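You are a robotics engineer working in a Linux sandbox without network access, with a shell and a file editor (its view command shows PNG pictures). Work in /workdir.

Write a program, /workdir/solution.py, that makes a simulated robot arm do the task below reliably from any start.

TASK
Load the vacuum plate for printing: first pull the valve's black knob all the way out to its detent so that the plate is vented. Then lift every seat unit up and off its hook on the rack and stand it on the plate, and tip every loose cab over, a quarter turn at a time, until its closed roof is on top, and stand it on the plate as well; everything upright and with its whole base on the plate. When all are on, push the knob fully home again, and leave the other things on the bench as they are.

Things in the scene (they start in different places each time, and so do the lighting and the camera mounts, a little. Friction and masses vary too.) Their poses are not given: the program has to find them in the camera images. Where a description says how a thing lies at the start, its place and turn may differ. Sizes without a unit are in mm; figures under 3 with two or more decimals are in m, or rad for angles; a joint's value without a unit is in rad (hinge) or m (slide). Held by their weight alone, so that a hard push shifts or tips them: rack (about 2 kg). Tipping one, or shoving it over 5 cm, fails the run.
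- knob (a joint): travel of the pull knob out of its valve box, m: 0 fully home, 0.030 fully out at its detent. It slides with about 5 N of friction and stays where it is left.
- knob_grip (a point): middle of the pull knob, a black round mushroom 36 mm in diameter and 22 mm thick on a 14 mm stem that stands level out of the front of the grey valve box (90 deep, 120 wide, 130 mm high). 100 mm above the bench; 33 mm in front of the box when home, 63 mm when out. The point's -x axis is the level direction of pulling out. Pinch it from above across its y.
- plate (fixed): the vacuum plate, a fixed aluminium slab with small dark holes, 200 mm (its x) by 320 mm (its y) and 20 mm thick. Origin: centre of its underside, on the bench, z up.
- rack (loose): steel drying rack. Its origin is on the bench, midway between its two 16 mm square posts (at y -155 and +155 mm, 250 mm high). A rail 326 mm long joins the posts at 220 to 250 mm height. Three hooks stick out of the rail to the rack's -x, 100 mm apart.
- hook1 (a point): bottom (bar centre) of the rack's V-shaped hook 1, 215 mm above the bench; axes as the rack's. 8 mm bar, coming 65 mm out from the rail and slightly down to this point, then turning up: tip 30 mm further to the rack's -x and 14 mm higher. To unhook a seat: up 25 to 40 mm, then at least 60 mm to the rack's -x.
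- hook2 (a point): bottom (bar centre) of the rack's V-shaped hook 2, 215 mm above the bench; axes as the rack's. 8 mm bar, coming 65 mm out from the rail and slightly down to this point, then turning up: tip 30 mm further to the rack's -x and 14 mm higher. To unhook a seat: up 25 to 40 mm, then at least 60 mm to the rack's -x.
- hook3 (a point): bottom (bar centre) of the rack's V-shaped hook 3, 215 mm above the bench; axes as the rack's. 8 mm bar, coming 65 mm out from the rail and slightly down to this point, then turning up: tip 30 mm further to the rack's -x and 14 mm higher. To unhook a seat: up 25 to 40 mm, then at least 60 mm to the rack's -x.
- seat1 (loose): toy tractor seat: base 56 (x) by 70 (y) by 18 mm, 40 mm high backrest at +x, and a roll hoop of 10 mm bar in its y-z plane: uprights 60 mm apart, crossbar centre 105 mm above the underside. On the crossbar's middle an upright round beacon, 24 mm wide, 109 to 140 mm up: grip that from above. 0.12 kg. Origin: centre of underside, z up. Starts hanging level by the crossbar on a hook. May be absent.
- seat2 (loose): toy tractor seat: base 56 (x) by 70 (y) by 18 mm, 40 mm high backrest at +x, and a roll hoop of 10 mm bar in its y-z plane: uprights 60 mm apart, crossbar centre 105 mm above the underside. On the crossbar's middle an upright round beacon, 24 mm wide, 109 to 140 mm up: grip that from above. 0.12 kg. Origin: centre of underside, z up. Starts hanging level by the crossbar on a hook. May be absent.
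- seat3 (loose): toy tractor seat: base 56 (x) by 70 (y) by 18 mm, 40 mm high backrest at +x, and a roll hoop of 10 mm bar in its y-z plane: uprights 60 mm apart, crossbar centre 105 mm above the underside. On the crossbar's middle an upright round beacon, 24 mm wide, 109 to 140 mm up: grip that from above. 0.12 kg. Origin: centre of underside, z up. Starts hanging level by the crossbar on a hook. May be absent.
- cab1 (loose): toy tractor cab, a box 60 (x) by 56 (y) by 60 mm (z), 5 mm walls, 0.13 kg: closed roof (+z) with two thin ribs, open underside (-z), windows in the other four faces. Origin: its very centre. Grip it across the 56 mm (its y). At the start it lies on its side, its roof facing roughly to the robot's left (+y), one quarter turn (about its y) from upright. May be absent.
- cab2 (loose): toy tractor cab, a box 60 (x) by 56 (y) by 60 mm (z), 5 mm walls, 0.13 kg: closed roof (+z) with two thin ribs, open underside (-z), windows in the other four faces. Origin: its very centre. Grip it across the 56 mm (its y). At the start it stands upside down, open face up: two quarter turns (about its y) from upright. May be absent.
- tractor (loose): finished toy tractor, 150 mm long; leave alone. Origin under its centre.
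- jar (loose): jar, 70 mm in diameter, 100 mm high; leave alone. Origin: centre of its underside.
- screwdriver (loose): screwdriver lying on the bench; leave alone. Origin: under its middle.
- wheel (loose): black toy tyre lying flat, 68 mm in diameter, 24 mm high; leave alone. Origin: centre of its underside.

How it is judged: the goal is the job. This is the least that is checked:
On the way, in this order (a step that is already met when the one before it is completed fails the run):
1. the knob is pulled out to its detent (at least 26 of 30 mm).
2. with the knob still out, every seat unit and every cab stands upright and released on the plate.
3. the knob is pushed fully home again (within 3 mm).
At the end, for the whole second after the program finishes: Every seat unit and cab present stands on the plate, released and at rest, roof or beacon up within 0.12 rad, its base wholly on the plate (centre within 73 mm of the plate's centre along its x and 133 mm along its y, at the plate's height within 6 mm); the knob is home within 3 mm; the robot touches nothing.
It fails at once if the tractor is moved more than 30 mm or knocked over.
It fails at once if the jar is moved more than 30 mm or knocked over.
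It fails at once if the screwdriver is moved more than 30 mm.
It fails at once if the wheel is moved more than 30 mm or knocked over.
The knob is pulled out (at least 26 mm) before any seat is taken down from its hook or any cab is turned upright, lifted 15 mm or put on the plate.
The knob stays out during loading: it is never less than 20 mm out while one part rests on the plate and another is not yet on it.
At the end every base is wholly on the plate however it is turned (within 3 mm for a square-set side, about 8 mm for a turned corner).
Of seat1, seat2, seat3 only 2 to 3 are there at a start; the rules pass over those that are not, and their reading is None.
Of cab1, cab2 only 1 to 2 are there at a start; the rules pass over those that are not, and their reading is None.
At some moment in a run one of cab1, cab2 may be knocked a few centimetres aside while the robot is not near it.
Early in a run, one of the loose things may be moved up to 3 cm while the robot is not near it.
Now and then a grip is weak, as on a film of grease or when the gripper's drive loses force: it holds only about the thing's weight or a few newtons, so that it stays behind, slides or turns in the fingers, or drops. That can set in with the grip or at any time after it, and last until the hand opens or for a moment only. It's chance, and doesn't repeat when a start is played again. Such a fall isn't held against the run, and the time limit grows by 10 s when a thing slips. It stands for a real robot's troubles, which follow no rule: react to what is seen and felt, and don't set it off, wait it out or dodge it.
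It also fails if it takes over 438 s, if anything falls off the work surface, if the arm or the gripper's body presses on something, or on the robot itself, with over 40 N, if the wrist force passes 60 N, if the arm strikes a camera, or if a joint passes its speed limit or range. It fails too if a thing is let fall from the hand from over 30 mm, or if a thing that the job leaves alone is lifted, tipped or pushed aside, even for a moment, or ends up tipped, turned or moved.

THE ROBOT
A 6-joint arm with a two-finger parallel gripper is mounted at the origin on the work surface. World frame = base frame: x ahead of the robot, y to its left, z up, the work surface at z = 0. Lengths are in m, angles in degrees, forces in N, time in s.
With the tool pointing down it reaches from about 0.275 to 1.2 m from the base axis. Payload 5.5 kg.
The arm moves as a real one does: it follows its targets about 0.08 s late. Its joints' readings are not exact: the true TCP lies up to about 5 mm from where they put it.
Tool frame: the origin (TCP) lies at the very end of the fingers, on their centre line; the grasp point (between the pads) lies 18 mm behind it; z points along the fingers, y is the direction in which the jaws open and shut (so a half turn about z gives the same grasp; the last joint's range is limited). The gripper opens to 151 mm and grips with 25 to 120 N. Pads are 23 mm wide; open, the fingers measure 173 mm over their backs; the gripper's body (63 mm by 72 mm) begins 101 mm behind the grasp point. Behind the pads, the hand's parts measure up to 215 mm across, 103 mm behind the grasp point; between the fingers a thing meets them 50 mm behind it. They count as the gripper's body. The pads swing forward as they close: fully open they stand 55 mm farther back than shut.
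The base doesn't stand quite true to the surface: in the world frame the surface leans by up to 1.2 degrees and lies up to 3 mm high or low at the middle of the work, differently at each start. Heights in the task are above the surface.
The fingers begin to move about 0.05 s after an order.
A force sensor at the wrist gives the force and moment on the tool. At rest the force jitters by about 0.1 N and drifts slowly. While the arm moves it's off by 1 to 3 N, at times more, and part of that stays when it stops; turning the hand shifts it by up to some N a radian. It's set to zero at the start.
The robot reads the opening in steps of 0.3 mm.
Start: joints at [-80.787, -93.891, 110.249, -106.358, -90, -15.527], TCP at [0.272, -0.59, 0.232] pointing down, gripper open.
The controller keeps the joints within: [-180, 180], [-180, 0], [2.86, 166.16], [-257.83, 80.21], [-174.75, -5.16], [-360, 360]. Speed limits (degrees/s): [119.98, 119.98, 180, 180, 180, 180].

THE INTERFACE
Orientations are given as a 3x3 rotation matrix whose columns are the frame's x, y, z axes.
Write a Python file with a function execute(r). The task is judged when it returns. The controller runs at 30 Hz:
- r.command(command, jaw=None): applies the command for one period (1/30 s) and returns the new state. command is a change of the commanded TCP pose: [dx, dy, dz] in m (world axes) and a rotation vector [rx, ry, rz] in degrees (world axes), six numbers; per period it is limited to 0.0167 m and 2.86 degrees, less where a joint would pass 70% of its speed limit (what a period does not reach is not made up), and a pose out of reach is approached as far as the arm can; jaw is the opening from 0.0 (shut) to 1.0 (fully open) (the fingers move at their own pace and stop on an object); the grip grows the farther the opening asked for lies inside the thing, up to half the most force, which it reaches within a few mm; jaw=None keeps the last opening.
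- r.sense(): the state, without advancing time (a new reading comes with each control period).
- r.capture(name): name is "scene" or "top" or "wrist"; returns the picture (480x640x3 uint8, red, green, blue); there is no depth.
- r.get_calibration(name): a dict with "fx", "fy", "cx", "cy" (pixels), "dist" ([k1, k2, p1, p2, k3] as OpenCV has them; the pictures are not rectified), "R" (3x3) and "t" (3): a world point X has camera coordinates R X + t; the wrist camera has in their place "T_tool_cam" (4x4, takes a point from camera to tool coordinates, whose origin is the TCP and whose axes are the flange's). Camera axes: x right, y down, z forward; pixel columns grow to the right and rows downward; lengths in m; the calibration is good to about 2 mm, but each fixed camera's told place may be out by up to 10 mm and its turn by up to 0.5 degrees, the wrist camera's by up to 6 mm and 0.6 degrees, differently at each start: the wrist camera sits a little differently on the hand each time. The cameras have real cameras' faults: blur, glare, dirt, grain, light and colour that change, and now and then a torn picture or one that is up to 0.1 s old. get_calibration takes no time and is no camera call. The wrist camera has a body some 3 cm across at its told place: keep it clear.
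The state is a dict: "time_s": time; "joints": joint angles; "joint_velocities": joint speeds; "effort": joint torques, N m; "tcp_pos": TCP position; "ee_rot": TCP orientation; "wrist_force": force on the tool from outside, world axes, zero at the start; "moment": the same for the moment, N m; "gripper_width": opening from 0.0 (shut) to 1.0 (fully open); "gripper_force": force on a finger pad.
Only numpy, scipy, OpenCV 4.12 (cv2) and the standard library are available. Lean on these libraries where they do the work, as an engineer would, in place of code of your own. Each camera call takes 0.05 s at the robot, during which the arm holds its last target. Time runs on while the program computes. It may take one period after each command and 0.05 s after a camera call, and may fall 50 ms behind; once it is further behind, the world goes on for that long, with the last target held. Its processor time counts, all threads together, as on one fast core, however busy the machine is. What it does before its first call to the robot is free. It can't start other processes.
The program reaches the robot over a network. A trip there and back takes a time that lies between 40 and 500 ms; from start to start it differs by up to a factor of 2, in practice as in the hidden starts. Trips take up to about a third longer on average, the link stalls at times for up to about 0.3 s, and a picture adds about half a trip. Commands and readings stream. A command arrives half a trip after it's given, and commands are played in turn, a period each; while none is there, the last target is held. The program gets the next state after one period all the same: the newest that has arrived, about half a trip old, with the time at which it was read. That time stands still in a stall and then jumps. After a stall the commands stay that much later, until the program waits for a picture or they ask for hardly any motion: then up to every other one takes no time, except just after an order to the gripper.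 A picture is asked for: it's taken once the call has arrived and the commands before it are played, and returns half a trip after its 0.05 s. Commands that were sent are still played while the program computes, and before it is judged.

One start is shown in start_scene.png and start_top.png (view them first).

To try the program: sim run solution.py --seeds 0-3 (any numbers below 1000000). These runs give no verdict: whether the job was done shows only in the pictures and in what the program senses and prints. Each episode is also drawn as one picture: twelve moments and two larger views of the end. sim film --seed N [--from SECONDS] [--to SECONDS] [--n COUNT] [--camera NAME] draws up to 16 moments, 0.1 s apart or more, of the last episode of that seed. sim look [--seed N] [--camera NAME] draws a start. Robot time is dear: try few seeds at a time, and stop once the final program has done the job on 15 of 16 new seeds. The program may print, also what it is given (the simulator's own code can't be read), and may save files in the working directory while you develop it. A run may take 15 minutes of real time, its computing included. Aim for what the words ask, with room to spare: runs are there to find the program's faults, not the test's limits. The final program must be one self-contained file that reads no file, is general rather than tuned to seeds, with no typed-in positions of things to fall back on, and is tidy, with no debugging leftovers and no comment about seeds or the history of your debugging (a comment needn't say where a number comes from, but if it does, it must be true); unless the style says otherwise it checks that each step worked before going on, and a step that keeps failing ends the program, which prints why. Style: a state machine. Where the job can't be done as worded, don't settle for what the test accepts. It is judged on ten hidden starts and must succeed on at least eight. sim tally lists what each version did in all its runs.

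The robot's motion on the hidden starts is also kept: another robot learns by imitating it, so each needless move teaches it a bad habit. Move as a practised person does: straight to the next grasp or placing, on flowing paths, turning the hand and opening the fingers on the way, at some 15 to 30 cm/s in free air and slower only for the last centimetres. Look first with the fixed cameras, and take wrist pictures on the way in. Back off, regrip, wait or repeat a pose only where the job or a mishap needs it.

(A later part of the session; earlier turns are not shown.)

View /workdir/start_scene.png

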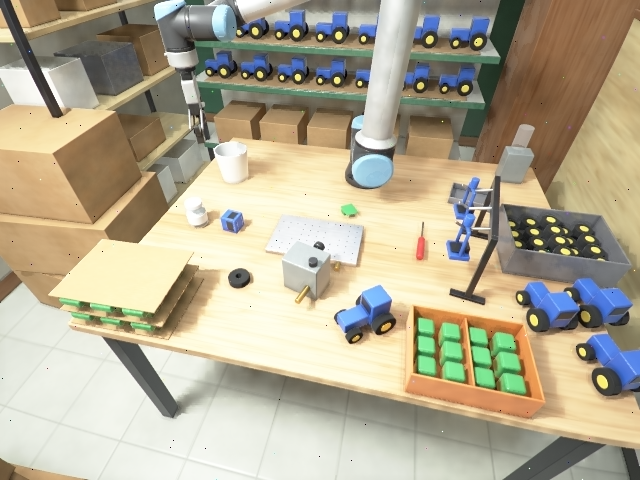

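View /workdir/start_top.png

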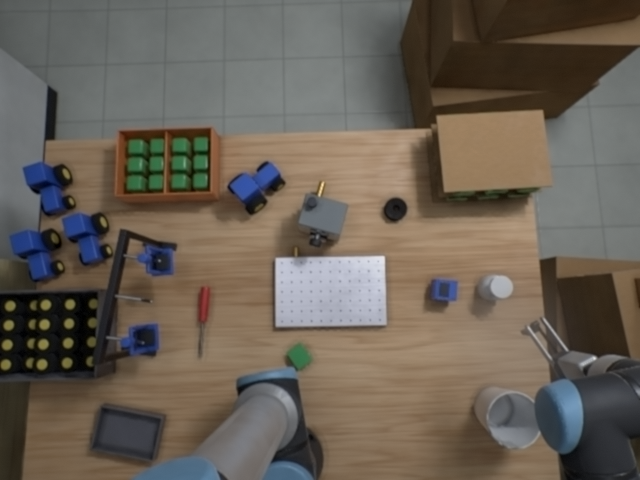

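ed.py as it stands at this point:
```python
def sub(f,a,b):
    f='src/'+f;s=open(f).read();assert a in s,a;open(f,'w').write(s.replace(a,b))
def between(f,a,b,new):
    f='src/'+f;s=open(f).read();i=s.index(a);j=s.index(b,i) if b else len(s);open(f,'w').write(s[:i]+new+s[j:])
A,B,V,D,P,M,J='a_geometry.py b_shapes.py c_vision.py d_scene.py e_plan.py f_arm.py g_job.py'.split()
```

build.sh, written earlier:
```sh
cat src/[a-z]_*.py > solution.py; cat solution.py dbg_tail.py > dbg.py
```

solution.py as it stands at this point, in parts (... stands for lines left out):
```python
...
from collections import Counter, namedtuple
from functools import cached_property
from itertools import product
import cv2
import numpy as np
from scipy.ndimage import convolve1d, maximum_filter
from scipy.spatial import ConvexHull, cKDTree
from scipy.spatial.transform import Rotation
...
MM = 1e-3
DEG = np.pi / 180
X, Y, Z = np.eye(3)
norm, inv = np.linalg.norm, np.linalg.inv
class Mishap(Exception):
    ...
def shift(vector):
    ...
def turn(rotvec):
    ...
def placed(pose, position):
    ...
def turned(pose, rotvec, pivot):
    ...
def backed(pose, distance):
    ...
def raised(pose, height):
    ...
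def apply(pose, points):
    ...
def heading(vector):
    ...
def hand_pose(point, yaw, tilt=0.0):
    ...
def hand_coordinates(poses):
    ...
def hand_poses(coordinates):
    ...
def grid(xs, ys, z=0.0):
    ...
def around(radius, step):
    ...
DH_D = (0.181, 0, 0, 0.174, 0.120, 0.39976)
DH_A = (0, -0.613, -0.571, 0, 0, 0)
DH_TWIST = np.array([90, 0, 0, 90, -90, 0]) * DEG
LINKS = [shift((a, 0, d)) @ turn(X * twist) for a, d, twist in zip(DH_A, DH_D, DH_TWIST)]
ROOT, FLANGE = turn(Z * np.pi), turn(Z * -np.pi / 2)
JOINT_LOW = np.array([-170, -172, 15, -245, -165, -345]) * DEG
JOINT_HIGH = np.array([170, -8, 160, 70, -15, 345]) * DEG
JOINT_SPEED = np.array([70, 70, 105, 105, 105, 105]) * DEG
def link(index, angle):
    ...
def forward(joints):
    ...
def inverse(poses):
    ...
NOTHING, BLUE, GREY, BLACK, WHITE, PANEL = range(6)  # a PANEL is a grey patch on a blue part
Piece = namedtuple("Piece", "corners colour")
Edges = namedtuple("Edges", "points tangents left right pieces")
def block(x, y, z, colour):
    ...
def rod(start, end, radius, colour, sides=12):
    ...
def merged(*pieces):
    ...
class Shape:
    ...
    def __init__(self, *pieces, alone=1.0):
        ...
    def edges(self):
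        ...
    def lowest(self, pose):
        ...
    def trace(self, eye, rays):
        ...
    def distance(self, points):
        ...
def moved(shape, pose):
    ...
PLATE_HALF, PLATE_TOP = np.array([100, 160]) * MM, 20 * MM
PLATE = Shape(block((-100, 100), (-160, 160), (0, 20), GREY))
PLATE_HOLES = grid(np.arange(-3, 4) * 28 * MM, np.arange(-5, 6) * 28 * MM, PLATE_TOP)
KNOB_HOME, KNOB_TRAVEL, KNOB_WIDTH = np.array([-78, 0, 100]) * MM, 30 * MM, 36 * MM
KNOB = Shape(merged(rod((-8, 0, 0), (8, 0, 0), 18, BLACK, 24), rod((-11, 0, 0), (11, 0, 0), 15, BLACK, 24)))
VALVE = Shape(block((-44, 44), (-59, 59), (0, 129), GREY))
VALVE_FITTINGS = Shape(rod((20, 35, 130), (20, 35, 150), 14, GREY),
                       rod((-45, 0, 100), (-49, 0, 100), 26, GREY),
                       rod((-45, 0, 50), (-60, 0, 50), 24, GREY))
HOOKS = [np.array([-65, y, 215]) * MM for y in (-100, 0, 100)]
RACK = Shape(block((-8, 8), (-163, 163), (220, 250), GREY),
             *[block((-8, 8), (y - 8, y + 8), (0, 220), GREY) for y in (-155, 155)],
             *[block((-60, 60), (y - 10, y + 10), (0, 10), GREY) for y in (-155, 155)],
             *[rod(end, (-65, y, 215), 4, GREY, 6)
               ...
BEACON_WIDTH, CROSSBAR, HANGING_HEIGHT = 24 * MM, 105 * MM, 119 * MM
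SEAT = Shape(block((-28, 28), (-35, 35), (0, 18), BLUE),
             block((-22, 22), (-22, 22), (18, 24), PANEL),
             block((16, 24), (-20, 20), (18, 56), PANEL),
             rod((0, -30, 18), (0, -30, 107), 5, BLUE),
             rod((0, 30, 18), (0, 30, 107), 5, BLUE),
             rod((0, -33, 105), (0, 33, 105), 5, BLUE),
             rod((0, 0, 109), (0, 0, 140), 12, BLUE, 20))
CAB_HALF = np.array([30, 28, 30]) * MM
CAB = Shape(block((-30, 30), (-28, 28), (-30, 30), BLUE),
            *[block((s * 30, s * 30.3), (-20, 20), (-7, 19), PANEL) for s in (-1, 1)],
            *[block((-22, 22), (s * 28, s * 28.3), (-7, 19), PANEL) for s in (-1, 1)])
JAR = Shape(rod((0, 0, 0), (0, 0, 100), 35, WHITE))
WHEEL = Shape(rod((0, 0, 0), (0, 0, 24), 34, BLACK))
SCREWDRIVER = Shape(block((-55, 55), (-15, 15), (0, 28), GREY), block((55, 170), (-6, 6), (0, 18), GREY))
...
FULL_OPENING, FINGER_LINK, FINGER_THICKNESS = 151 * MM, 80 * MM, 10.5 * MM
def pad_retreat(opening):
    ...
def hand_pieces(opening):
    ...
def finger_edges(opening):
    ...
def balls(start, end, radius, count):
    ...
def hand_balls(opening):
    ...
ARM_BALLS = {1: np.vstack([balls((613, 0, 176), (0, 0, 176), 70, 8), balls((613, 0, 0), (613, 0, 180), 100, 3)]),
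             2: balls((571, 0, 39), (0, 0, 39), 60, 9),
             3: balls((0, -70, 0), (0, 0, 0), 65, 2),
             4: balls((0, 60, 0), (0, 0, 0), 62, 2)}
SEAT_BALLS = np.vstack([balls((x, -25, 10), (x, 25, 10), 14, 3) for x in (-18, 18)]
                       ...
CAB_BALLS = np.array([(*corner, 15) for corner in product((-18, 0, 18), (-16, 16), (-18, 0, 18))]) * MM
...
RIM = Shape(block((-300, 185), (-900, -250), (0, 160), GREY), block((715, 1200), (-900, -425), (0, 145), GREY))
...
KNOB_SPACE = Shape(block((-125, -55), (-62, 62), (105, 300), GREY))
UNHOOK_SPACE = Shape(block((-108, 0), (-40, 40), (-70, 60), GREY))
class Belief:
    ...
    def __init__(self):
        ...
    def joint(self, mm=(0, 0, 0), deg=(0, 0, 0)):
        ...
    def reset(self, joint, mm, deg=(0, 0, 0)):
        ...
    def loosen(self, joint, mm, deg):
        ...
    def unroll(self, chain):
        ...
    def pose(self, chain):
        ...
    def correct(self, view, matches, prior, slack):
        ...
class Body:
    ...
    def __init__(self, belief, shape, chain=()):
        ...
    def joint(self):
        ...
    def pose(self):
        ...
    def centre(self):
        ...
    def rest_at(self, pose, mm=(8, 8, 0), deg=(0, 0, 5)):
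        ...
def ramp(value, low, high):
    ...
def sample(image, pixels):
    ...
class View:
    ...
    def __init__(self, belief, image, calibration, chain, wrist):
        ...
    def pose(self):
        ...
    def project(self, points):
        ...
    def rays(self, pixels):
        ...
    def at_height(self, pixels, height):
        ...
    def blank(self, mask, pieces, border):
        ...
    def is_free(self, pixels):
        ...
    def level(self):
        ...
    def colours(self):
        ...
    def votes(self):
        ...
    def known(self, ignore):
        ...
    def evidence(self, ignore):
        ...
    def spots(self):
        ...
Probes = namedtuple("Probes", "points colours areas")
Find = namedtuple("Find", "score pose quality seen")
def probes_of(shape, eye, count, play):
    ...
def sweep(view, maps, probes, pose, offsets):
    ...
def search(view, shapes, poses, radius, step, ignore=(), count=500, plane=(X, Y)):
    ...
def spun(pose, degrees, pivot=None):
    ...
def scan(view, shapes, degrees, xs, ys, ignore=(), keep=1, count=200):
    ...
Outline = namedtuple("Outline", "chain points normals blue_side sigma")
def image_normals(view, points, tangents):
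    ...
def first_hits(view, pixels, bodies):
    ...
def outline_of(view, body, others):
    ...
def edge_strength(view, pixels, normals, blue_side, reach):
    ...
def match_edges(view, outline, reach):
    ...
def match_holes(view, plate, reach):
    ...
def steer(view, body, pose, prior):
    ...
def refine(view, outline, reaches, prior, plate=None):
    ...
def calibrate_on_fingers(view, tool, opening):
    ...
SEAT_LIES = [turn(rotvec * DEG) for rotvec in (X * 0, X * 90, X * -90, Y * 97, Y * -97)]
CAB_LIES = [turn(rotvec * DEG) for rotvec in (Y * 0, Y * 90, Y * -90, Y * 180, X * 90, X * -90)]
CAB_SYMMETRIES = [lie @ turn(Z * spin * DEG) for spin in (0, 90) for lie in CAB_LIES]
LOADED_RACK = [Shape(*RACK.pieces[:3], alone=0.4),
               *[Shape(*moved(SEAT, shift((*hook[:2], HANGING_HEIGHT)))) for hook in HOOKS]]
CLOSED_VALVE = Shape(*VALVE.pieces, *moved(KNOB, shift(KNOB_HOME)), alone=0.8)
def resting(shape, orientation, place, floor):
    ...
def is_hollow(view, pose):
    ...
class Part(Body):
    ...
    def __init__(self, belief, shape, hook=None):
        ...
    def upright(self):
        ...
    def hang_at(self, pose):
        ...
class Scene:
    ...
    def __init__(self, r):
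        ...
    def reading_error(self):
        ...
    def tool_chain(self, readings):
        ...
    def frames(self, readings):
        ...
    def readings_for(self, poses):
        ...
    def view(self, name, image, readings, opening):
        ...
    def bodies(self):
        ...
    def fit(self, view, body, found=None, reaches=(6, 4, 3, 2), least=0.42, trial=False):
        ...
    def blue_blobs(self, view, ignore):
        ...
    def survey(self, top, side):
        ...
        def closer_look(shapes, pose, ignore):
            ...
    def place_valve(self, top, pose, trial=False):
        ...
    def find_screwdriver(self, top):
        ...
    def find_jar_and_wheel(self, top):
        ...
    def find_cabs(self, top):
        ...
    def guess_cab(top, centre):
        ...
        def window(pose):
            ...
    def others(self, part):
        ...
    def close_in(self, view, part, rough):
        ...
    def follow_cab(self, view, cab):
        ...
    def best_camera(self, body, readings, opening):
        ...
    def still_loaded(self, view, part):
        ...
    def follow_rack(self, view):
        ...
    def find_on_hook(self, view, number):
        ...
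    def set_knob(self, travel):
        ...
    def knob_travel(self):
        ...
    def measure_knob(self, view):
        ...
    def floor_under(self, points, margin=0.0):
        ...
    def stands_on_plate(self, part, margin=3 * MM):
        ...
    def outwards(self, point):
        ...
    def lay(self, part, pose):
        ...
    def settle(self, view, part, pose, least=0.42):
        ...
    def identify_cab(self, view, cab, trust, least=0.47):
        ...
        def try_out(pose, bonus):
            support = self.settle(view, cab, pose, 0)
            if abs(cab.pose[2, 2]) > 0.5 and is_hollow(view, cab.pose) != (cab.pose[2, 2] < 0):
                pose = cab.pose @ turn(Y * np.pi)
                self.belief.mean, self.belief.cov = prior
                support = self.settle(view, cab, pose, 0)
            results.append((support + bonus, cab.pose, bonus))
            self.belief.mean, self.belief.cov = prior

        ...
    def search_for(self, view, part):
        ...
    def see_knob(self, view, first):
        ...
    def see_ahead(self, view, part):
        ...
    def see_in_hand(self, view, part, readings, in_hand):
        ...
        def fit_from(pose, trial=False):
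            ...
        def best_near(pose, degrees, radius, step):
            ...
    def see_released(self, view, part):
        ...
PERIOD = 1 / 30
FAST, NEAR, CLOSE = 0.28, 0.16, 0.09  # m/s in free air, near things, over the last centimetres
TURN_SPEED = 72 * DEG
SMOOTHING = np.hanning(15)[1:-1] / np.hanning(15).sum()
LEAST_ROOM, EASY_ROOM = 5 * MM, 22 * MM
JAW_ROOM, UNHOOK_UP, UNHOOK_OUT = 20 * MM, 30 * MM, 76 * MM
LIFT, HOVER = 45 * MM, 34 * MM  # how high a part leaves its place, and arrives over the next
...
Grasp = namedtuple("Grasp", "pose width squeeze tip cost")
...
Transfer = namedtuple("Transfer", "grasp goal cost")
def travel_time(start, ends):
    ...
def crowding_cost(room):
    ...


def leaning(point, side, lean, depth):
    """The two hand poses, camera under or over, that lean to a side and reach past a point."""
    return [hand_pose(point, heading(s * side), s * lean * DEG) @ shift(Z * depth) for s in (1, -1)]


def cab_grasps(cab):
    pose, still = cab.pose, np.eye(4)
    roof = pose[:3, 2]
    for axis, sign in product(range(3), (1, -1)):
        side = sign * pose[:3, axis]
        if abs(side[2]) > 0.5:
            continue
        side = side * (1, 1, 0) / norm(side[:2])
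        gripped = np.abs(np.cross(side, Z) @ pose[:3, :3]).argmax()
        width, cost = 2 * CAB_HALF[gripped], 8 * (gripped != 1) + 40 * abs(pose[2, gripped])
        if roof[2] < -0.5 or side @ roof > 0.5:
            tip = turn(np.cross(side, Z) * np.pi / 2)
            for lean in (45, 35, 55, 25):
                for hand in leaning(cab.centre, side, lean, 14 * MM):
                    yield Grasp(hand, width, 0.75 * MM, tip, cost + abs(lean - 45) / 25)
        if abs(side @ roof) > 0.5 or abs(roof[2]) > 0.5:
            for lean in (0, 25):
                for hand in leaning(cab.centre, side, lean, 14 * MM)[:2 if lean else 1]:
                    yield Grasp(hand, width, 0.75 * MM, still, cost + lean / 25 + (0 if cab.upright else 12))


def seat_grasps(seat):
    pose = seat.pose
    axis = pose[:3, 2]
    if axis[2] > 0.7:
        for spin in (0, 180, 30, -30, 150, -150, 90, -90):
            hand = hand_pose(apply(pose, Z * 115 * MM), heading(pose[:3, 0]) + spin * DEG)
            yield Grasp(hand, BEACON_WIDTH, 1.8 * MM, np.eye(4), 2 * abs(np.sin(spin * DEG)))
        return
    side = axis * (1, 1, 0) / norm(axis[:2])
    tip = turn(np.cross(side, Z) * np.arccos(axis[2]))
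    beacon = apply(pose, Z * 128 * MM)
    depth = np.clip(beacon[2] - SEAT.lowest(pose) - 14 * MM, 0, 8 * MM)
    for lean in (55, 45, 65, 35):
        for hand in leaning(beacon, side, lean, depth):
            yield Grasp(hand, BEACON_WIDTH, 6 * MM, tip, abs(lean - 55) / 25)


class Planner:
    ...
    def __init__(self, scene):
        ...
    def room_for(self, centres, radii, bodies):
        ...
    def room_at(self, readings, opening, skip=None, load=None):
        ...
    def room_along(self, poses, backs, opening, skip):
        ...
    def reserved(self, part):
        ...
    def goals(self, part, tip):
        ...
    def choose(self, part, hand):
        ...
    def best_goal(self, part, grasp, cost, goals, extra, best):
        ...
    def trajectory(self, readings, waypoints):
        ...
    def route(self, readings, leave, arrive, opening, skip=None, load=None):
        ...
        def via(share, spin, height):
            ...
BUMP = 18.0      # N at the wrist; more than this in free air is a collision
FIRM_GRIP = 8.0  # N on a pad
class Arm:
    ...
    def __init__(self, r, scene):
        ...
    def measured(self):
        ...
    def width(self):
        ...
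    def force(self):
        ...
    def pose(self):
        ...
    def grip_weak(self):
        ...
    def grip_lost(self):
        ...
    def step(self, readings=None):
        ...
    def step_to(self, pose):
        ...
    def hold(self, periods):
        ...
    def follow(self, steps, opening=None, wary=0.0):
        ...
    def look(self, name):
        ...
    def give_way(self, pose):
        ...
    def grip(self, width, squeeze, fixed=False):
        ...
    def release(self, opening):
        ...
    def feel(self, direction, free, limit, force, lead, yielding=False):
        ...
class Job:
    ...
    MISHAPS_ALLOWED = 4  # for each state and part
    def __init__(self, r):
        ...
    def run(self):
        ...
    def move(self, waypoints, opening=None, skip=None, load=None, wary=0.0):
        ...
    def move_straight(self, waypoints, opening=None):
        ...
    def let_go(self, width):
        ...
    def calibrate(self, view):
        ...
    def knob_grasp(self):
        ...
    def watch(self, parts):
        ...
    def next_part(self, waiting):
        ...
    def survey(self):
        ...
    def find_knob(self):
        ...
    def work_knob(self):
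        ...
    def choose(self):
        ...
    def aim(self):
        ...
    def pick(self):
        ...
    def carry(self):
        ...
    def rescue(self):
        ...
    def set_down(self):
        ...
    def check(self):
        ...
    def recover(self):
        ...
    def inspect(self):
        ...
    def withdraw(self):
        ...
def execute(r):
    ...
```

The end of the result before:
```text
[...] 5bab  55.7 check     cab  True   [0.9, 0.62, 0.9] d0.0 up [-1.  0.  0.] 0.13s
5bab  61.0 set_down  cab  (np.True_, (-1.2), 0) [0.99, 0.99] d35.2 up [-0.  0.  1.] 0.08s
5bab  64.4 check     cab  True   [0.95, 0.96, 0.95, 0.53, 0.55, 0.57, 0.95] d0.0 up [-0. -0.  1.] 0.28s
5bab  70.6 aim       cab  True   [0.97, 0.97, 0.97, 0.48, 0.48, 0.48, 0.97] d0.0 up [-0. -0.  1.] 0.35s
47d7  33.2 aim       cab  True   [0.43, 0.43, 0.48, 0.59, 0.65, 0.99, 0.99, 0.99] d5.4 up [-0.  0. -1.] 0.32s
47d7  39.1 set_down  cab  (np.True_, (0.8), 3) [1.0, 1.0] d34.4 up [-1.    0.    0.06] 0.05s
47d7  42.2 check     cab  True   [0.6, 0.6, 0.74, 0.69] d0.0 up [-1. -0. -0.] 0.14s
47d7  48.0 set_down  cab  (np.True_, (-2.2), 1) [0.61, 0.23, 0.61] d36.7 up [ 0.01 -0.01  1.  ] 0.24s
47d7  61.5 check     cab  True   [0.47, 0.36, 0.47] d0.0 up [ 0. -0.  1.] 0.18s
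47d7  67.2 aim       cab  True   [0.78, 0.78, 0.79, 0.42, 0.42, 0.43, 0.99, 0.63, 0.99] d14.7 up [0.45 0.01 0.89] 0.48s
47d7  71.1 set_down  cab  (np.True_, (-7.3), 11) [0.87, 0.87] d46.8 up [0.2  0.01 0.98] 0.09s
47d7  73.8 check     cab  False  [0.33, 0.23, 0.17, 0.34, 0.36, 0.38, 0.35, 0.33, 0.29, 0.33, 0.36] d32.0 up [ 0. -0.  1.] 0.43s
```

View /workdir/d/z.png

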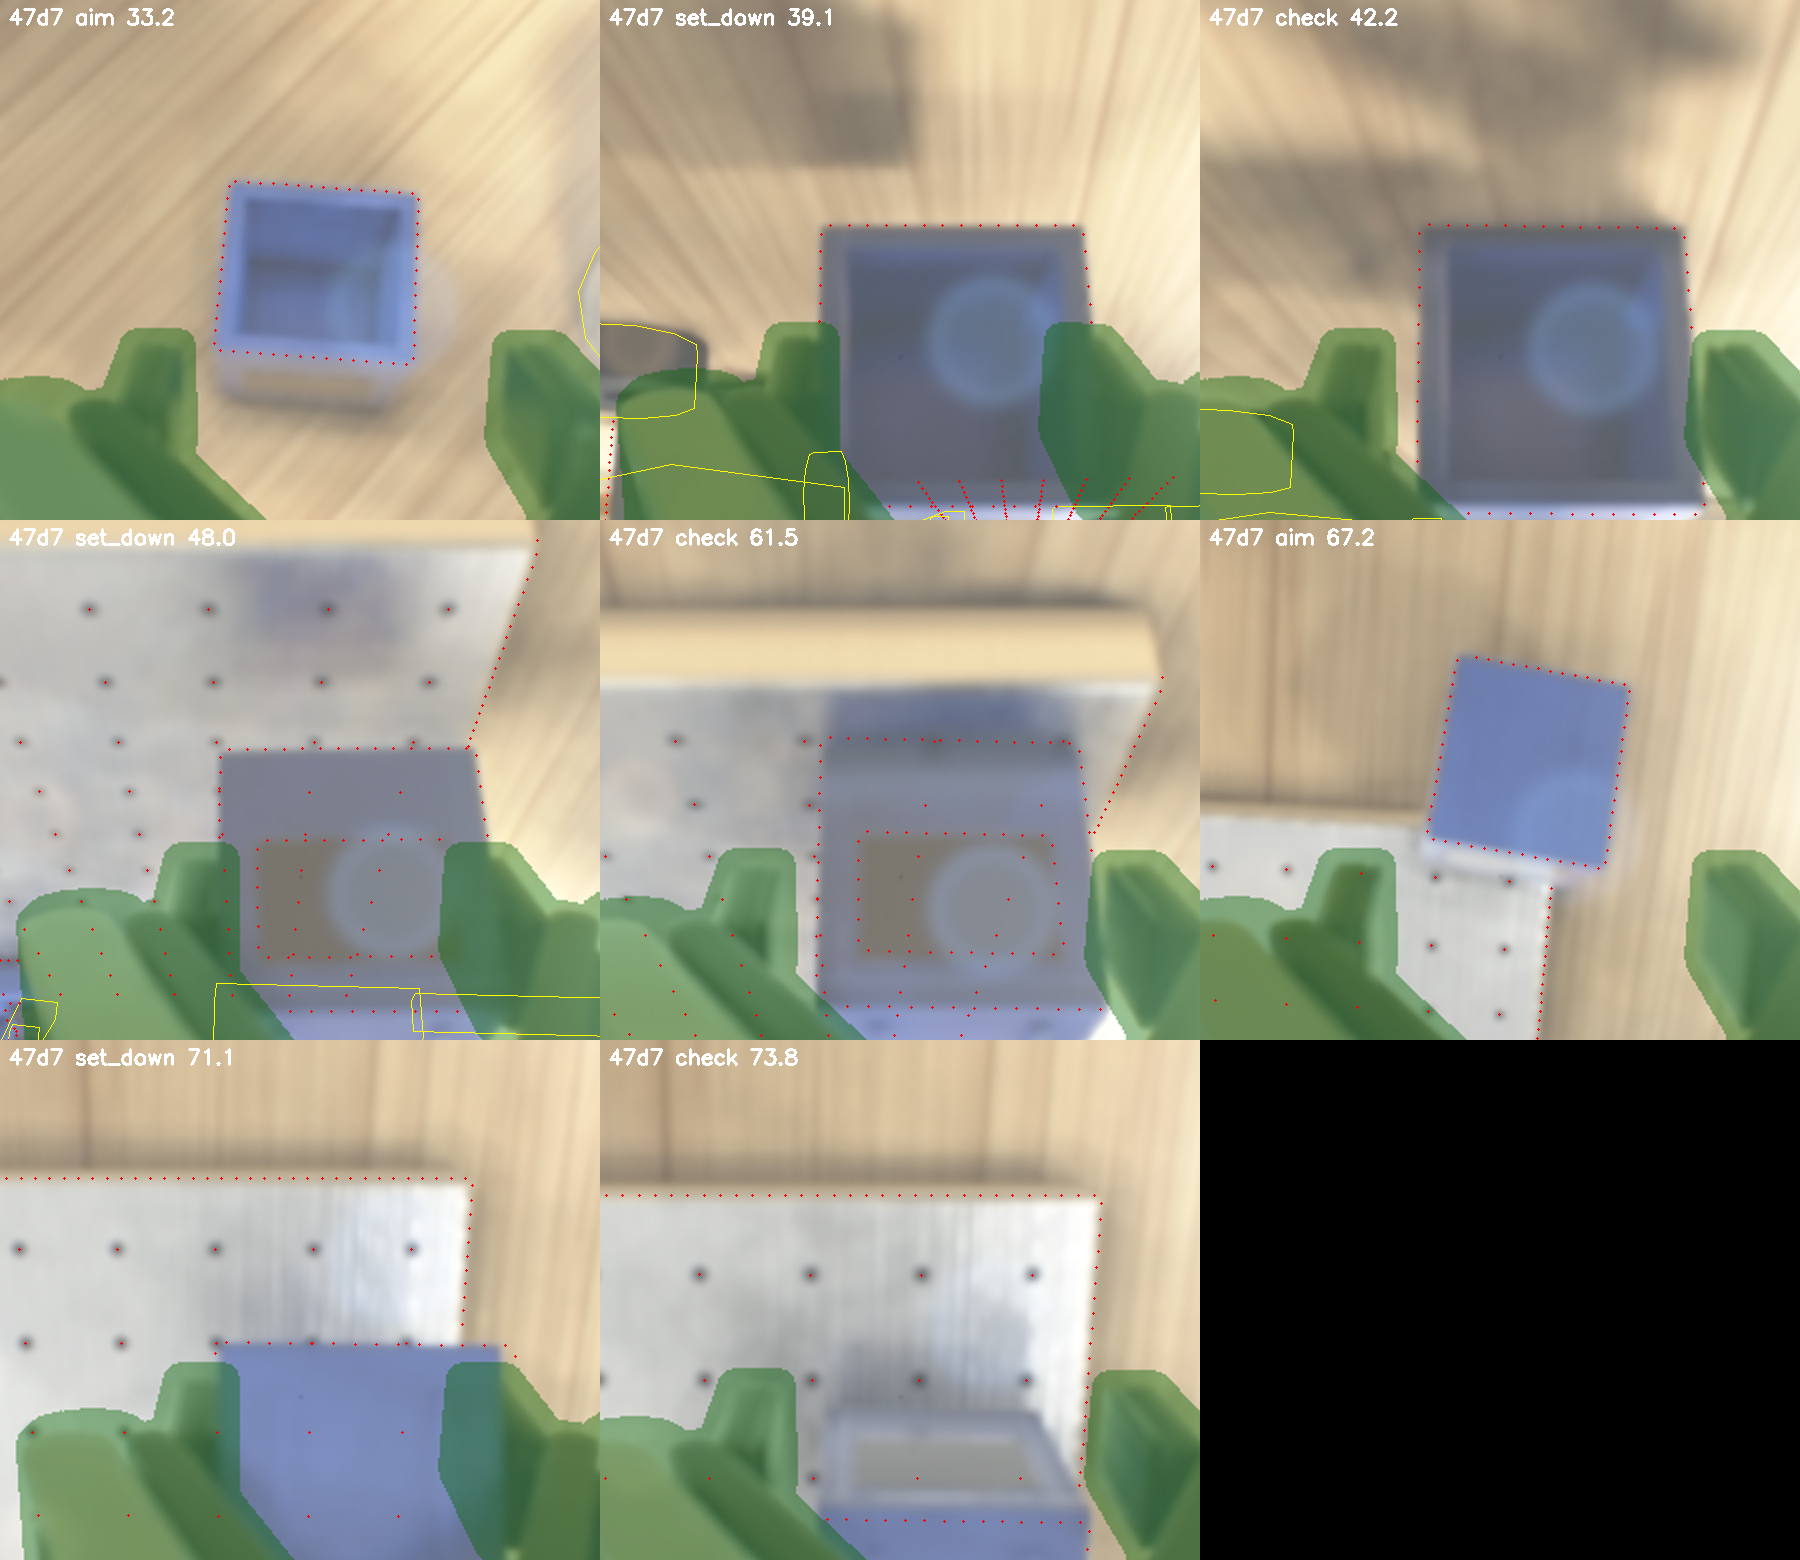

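```bash
cd /workdir && python3 - <<'E'
from ed import *
between(P,'def cab_grasps','\n\ndef seat_grasps','''def cab_grasps(cab):
    """Grasps that tip a cab a quarter turn towards upright, and grasps that only move it."""
    axes = resting(CAB, cab.pose, cab.centre, 0)[:3, :3]
    roof = axes[:, 2]
    for axis, sign in product(range(3), (1, -1)):
        side = sign * axes[:, axis]
        if abs(side[2]) > 0.5:
            continue
        across = np.abs(np.cross(side, Z) @ axes).argmax()
        width, cost = 2 * CAB_HALF[across], 8 * (across != 1) + 40 * abs(cab.pose[2, across])
        if roof[2] < -0.5 or side @ roof > 0.5:
            tip = turn(np.cross(side, Z) * np.pi / 2)
            for lean in (45, 35, 55, 25):
                for hand in leaning(cab.centre, side, lean, 14 * MM):
                    yield Grasp(hand, width, 0.75 * MM, tip, cost + abs(lean - 45) / 25)
        if abs(side @ roof) > 0.5 or abs(roof[2]) > 0.5:
            for lean in (0, 25):
                for hand in leaning(cab.centre, side, lean, 14 * MM)[:2 if lean else 1]:
                    yield Grasp(hand, width, 0.75 * MM, np.eye(4), cost + lean / 25 + 12 * (roof[2] < 0.5))
''')
sub(D,"abs(cab.pose[2, 2]) > 0.5 and is_hollow","abs(cab.pose[2, 2]) > 0.7 and is_hollow")
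E
cat > inj_tail.py <<'E'

_C=Counter();_W=dict(at=None)
_cmd=_Rec.command
def _fake(s,x):
    if _W['at'] is not None and x['time_s']>_W['at'] and x['gripper_force']>3: x=dict(x,gripper_force=3.0)
    return x
_Rec.command=lambda s,c,j=None:_fake(s,_cmd(s,c,j))
_sn=_Rec.sense;_Rec.sense=lambda s:_fake(s,_sn(s))
_rel=Arm.release
def _r2(s,o): _W['at']=None;_rel(s,o)
Arm.release=_r2
_pick=Job.pick
def _p2(s):
    n=_pick(s);k=s.part.name;_C[k]+=1;t=s.arm.state['time_s'];rng=np.random.default_rng(int(t*1000))
    if _C[k]==1: _W['at']=t+.2;print('  inject weak at grip')
    if k=='cab' and _C[k]==2: _W['at']=t+1.4;print('  inject weak on the way')
    if k=='seat' and _C[k]==2:
        spot=apply(s.scene.plate.pose,np.array([rng.uniform(-.04,.04),rng.uniform(0,.1),0]));a=rng.uniform(0,6.28)
        g=turn(np.array([np.cos(a),np.sin(a),0])*52*DEG)@s.transfer.goal;g=placed(g,spot);g=raised(g,PLATE_TOP-SEAT.lowest(g))
        s.transfer=s.transfer._replace(goal=g);print('  inject topple')
    return n
Job.pick=_p2
E
echo 'cat dbg.py inj_tail.py > inj.py' >> build.sh; sh build.sh; rm d/run_b3cb* d/run_ebc2*; sim run inj.py --seeds 48-49 2>&1 | tee d/o48.txt
```

```text
seed 48: ran (81.62 s, 3.51 s of it while the program computed)
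  peaks (forces smoothed over 0.04 s; joint_speed as a share of its limit): {'wrist_N': 35.34, 'joint_speed': 0.58}
  printed:
    /workdir/d/run_6d31.pkl
      0.0 survey     0.93 0.65 0.93 0.90 0.51 0.33 0.93
      1.3 find_knob  0.88 0.63
      5.4 work_knob  feel(free 28.5 lim 37.0)=30.0
     11.0 aim       seat 0.76
      inject weak at grip
    16.5 s, carry: the grip went weak
     16.5 rescue    seat
     16.5 set_down  seat 0.86 0.86 feel(free 4.0 lim 3.1)=None
     18.0 check     seat 0.83
      inject topple
     22.1 set_down  seat 0.85 0.85 feel(free 32.0 lim 40.0)=17.8
     23.8 check     seat 0.26
    24.5 s, check: the seat does not rest as it was set down
     24.5 recover   seat
     26.7 aim       seat 0.86
     28.6 aim       seat 0.82
     35.9 set_down  seat 0.84 0.84 feel(free 29.8 lim 40.0)=40.0
     42.7 check     seat 0.73
     43.9 aim       cab 0.49 0.59 0.58 0.98 0.98 0.98 0.98
      inject weak at grip
    50.8 s, carry: the grip went weak
     50.8 rescue    cab
     50.8 set_down  cab 0.92 0.92 feel(free 15.6 lim 18.4)=None
     53.8 check     cab 0.96 0.97 0.97 0.53 0.97
      inject weak on the way
    57.5 s, carry: the grip went weak
     57.5 rescue    cab
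     57.5 set_down  cab 1.00 1.00 feel(free 24.1 lim 26.5)=None
     60.5 check     cab 0.32 0.16 0.30 0.86 0.53 0.86
     65.5 set_down  cab 0.61 0.15 0.61 feel(free 32.0 lim 41.0)=35.4
     69.3 check     cab 0.56 0.56
     70.0 find_knob cab 0.62
     72.8 inspect   cab cab:True seat:True
     73.3 work_knob cab feel(free 26.7 lim 35.2)=30.3
     78.3 withdraw  cab cab:True
    Done after 80.0 s: 3 parts stand on the plate.
    peak 37 N
seed 49: ran (79.02 s, 3.13 s of it while the program computed)
  peaks (forces smoothed over 0.04 s; joint_speed as a share of its limit): {'wrist_N': 34.78, 'joint_speed': 0.58}
  printed:
    /workdir/d/run_c7dc.pkl
      0.0 survey     0.99 0.95 0.95 0.47 0.48 0.48 0.95
      1.4 find_knob  0.81 0.74
      4.9 work_knob  feel(free 28.4 lim 36.9)=28.5
      9.7 aim       seat 0.78
      inject weak at grip
    15.2 s, carry: the grip went weak
     15.2 rescue    seat
     15.2 set_down  seat 0.75 0.75 feel(free 6.7 lim 6.3)=None
     16.9 check     seat 0.73
      inject topple
     21.1 set_down  seat 0.97 0.97 feel(free 32.0 lim 40.7)=34.4
     24.4 check     seat 0.06
    25.1 s, check: the seat does not rest as it was set down
     25.1 recover   seat
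     27.4 aim       seat 0.72
     29.1 aim       seat 0.80
     35.8 set_down  seat 0.80 0.80 feel(free 26.8 lim 40.0)=29.8
     39.2 check     seat 0.45
     40.4 aim       cab 0.41 0.96 0.96
      inject weak at grip
    47.1 s, carry: the grip went weak
     47.1 rescue    cab
     47.1 set_down  cab 0.90 0.90 feel(free 15.5 lim 16.5)=None
     49.4 check     cab 0.88 0.66 0.88
      inject weak on the way
    53.2 s, carry: the grip went weak
     53.2 rescue    cab
     54.1 set_down  cab 0.91 0.91 feel(free 49.0 lim 51.1)=None
     57.6 check     cab 0.85 0.59 0.85
     62.9 set_down  cab 0.99 0.99 feel(free 32.0 lim 41.9)=35.5
     66.6 check     cab 0.95 0.99 0.95 0.59 0.72 0.55 0.95
     67.3 find_knob cab 0.71
     70.7 inspect   cab cab:True seat:True seat:True
     71.3 work_knob cab feel(free 26.9 lim 35.4)=30.3
     76.2 withdraw  cab
    Done after 77.4 s: 3 parts stand on the plate.
    peak 36 N
seed 48 drawn, picture: /workdir/pics/film_54_48.png
seed 49 drawn, picture: /workdir/pics/film_54_49.png
2 run
```

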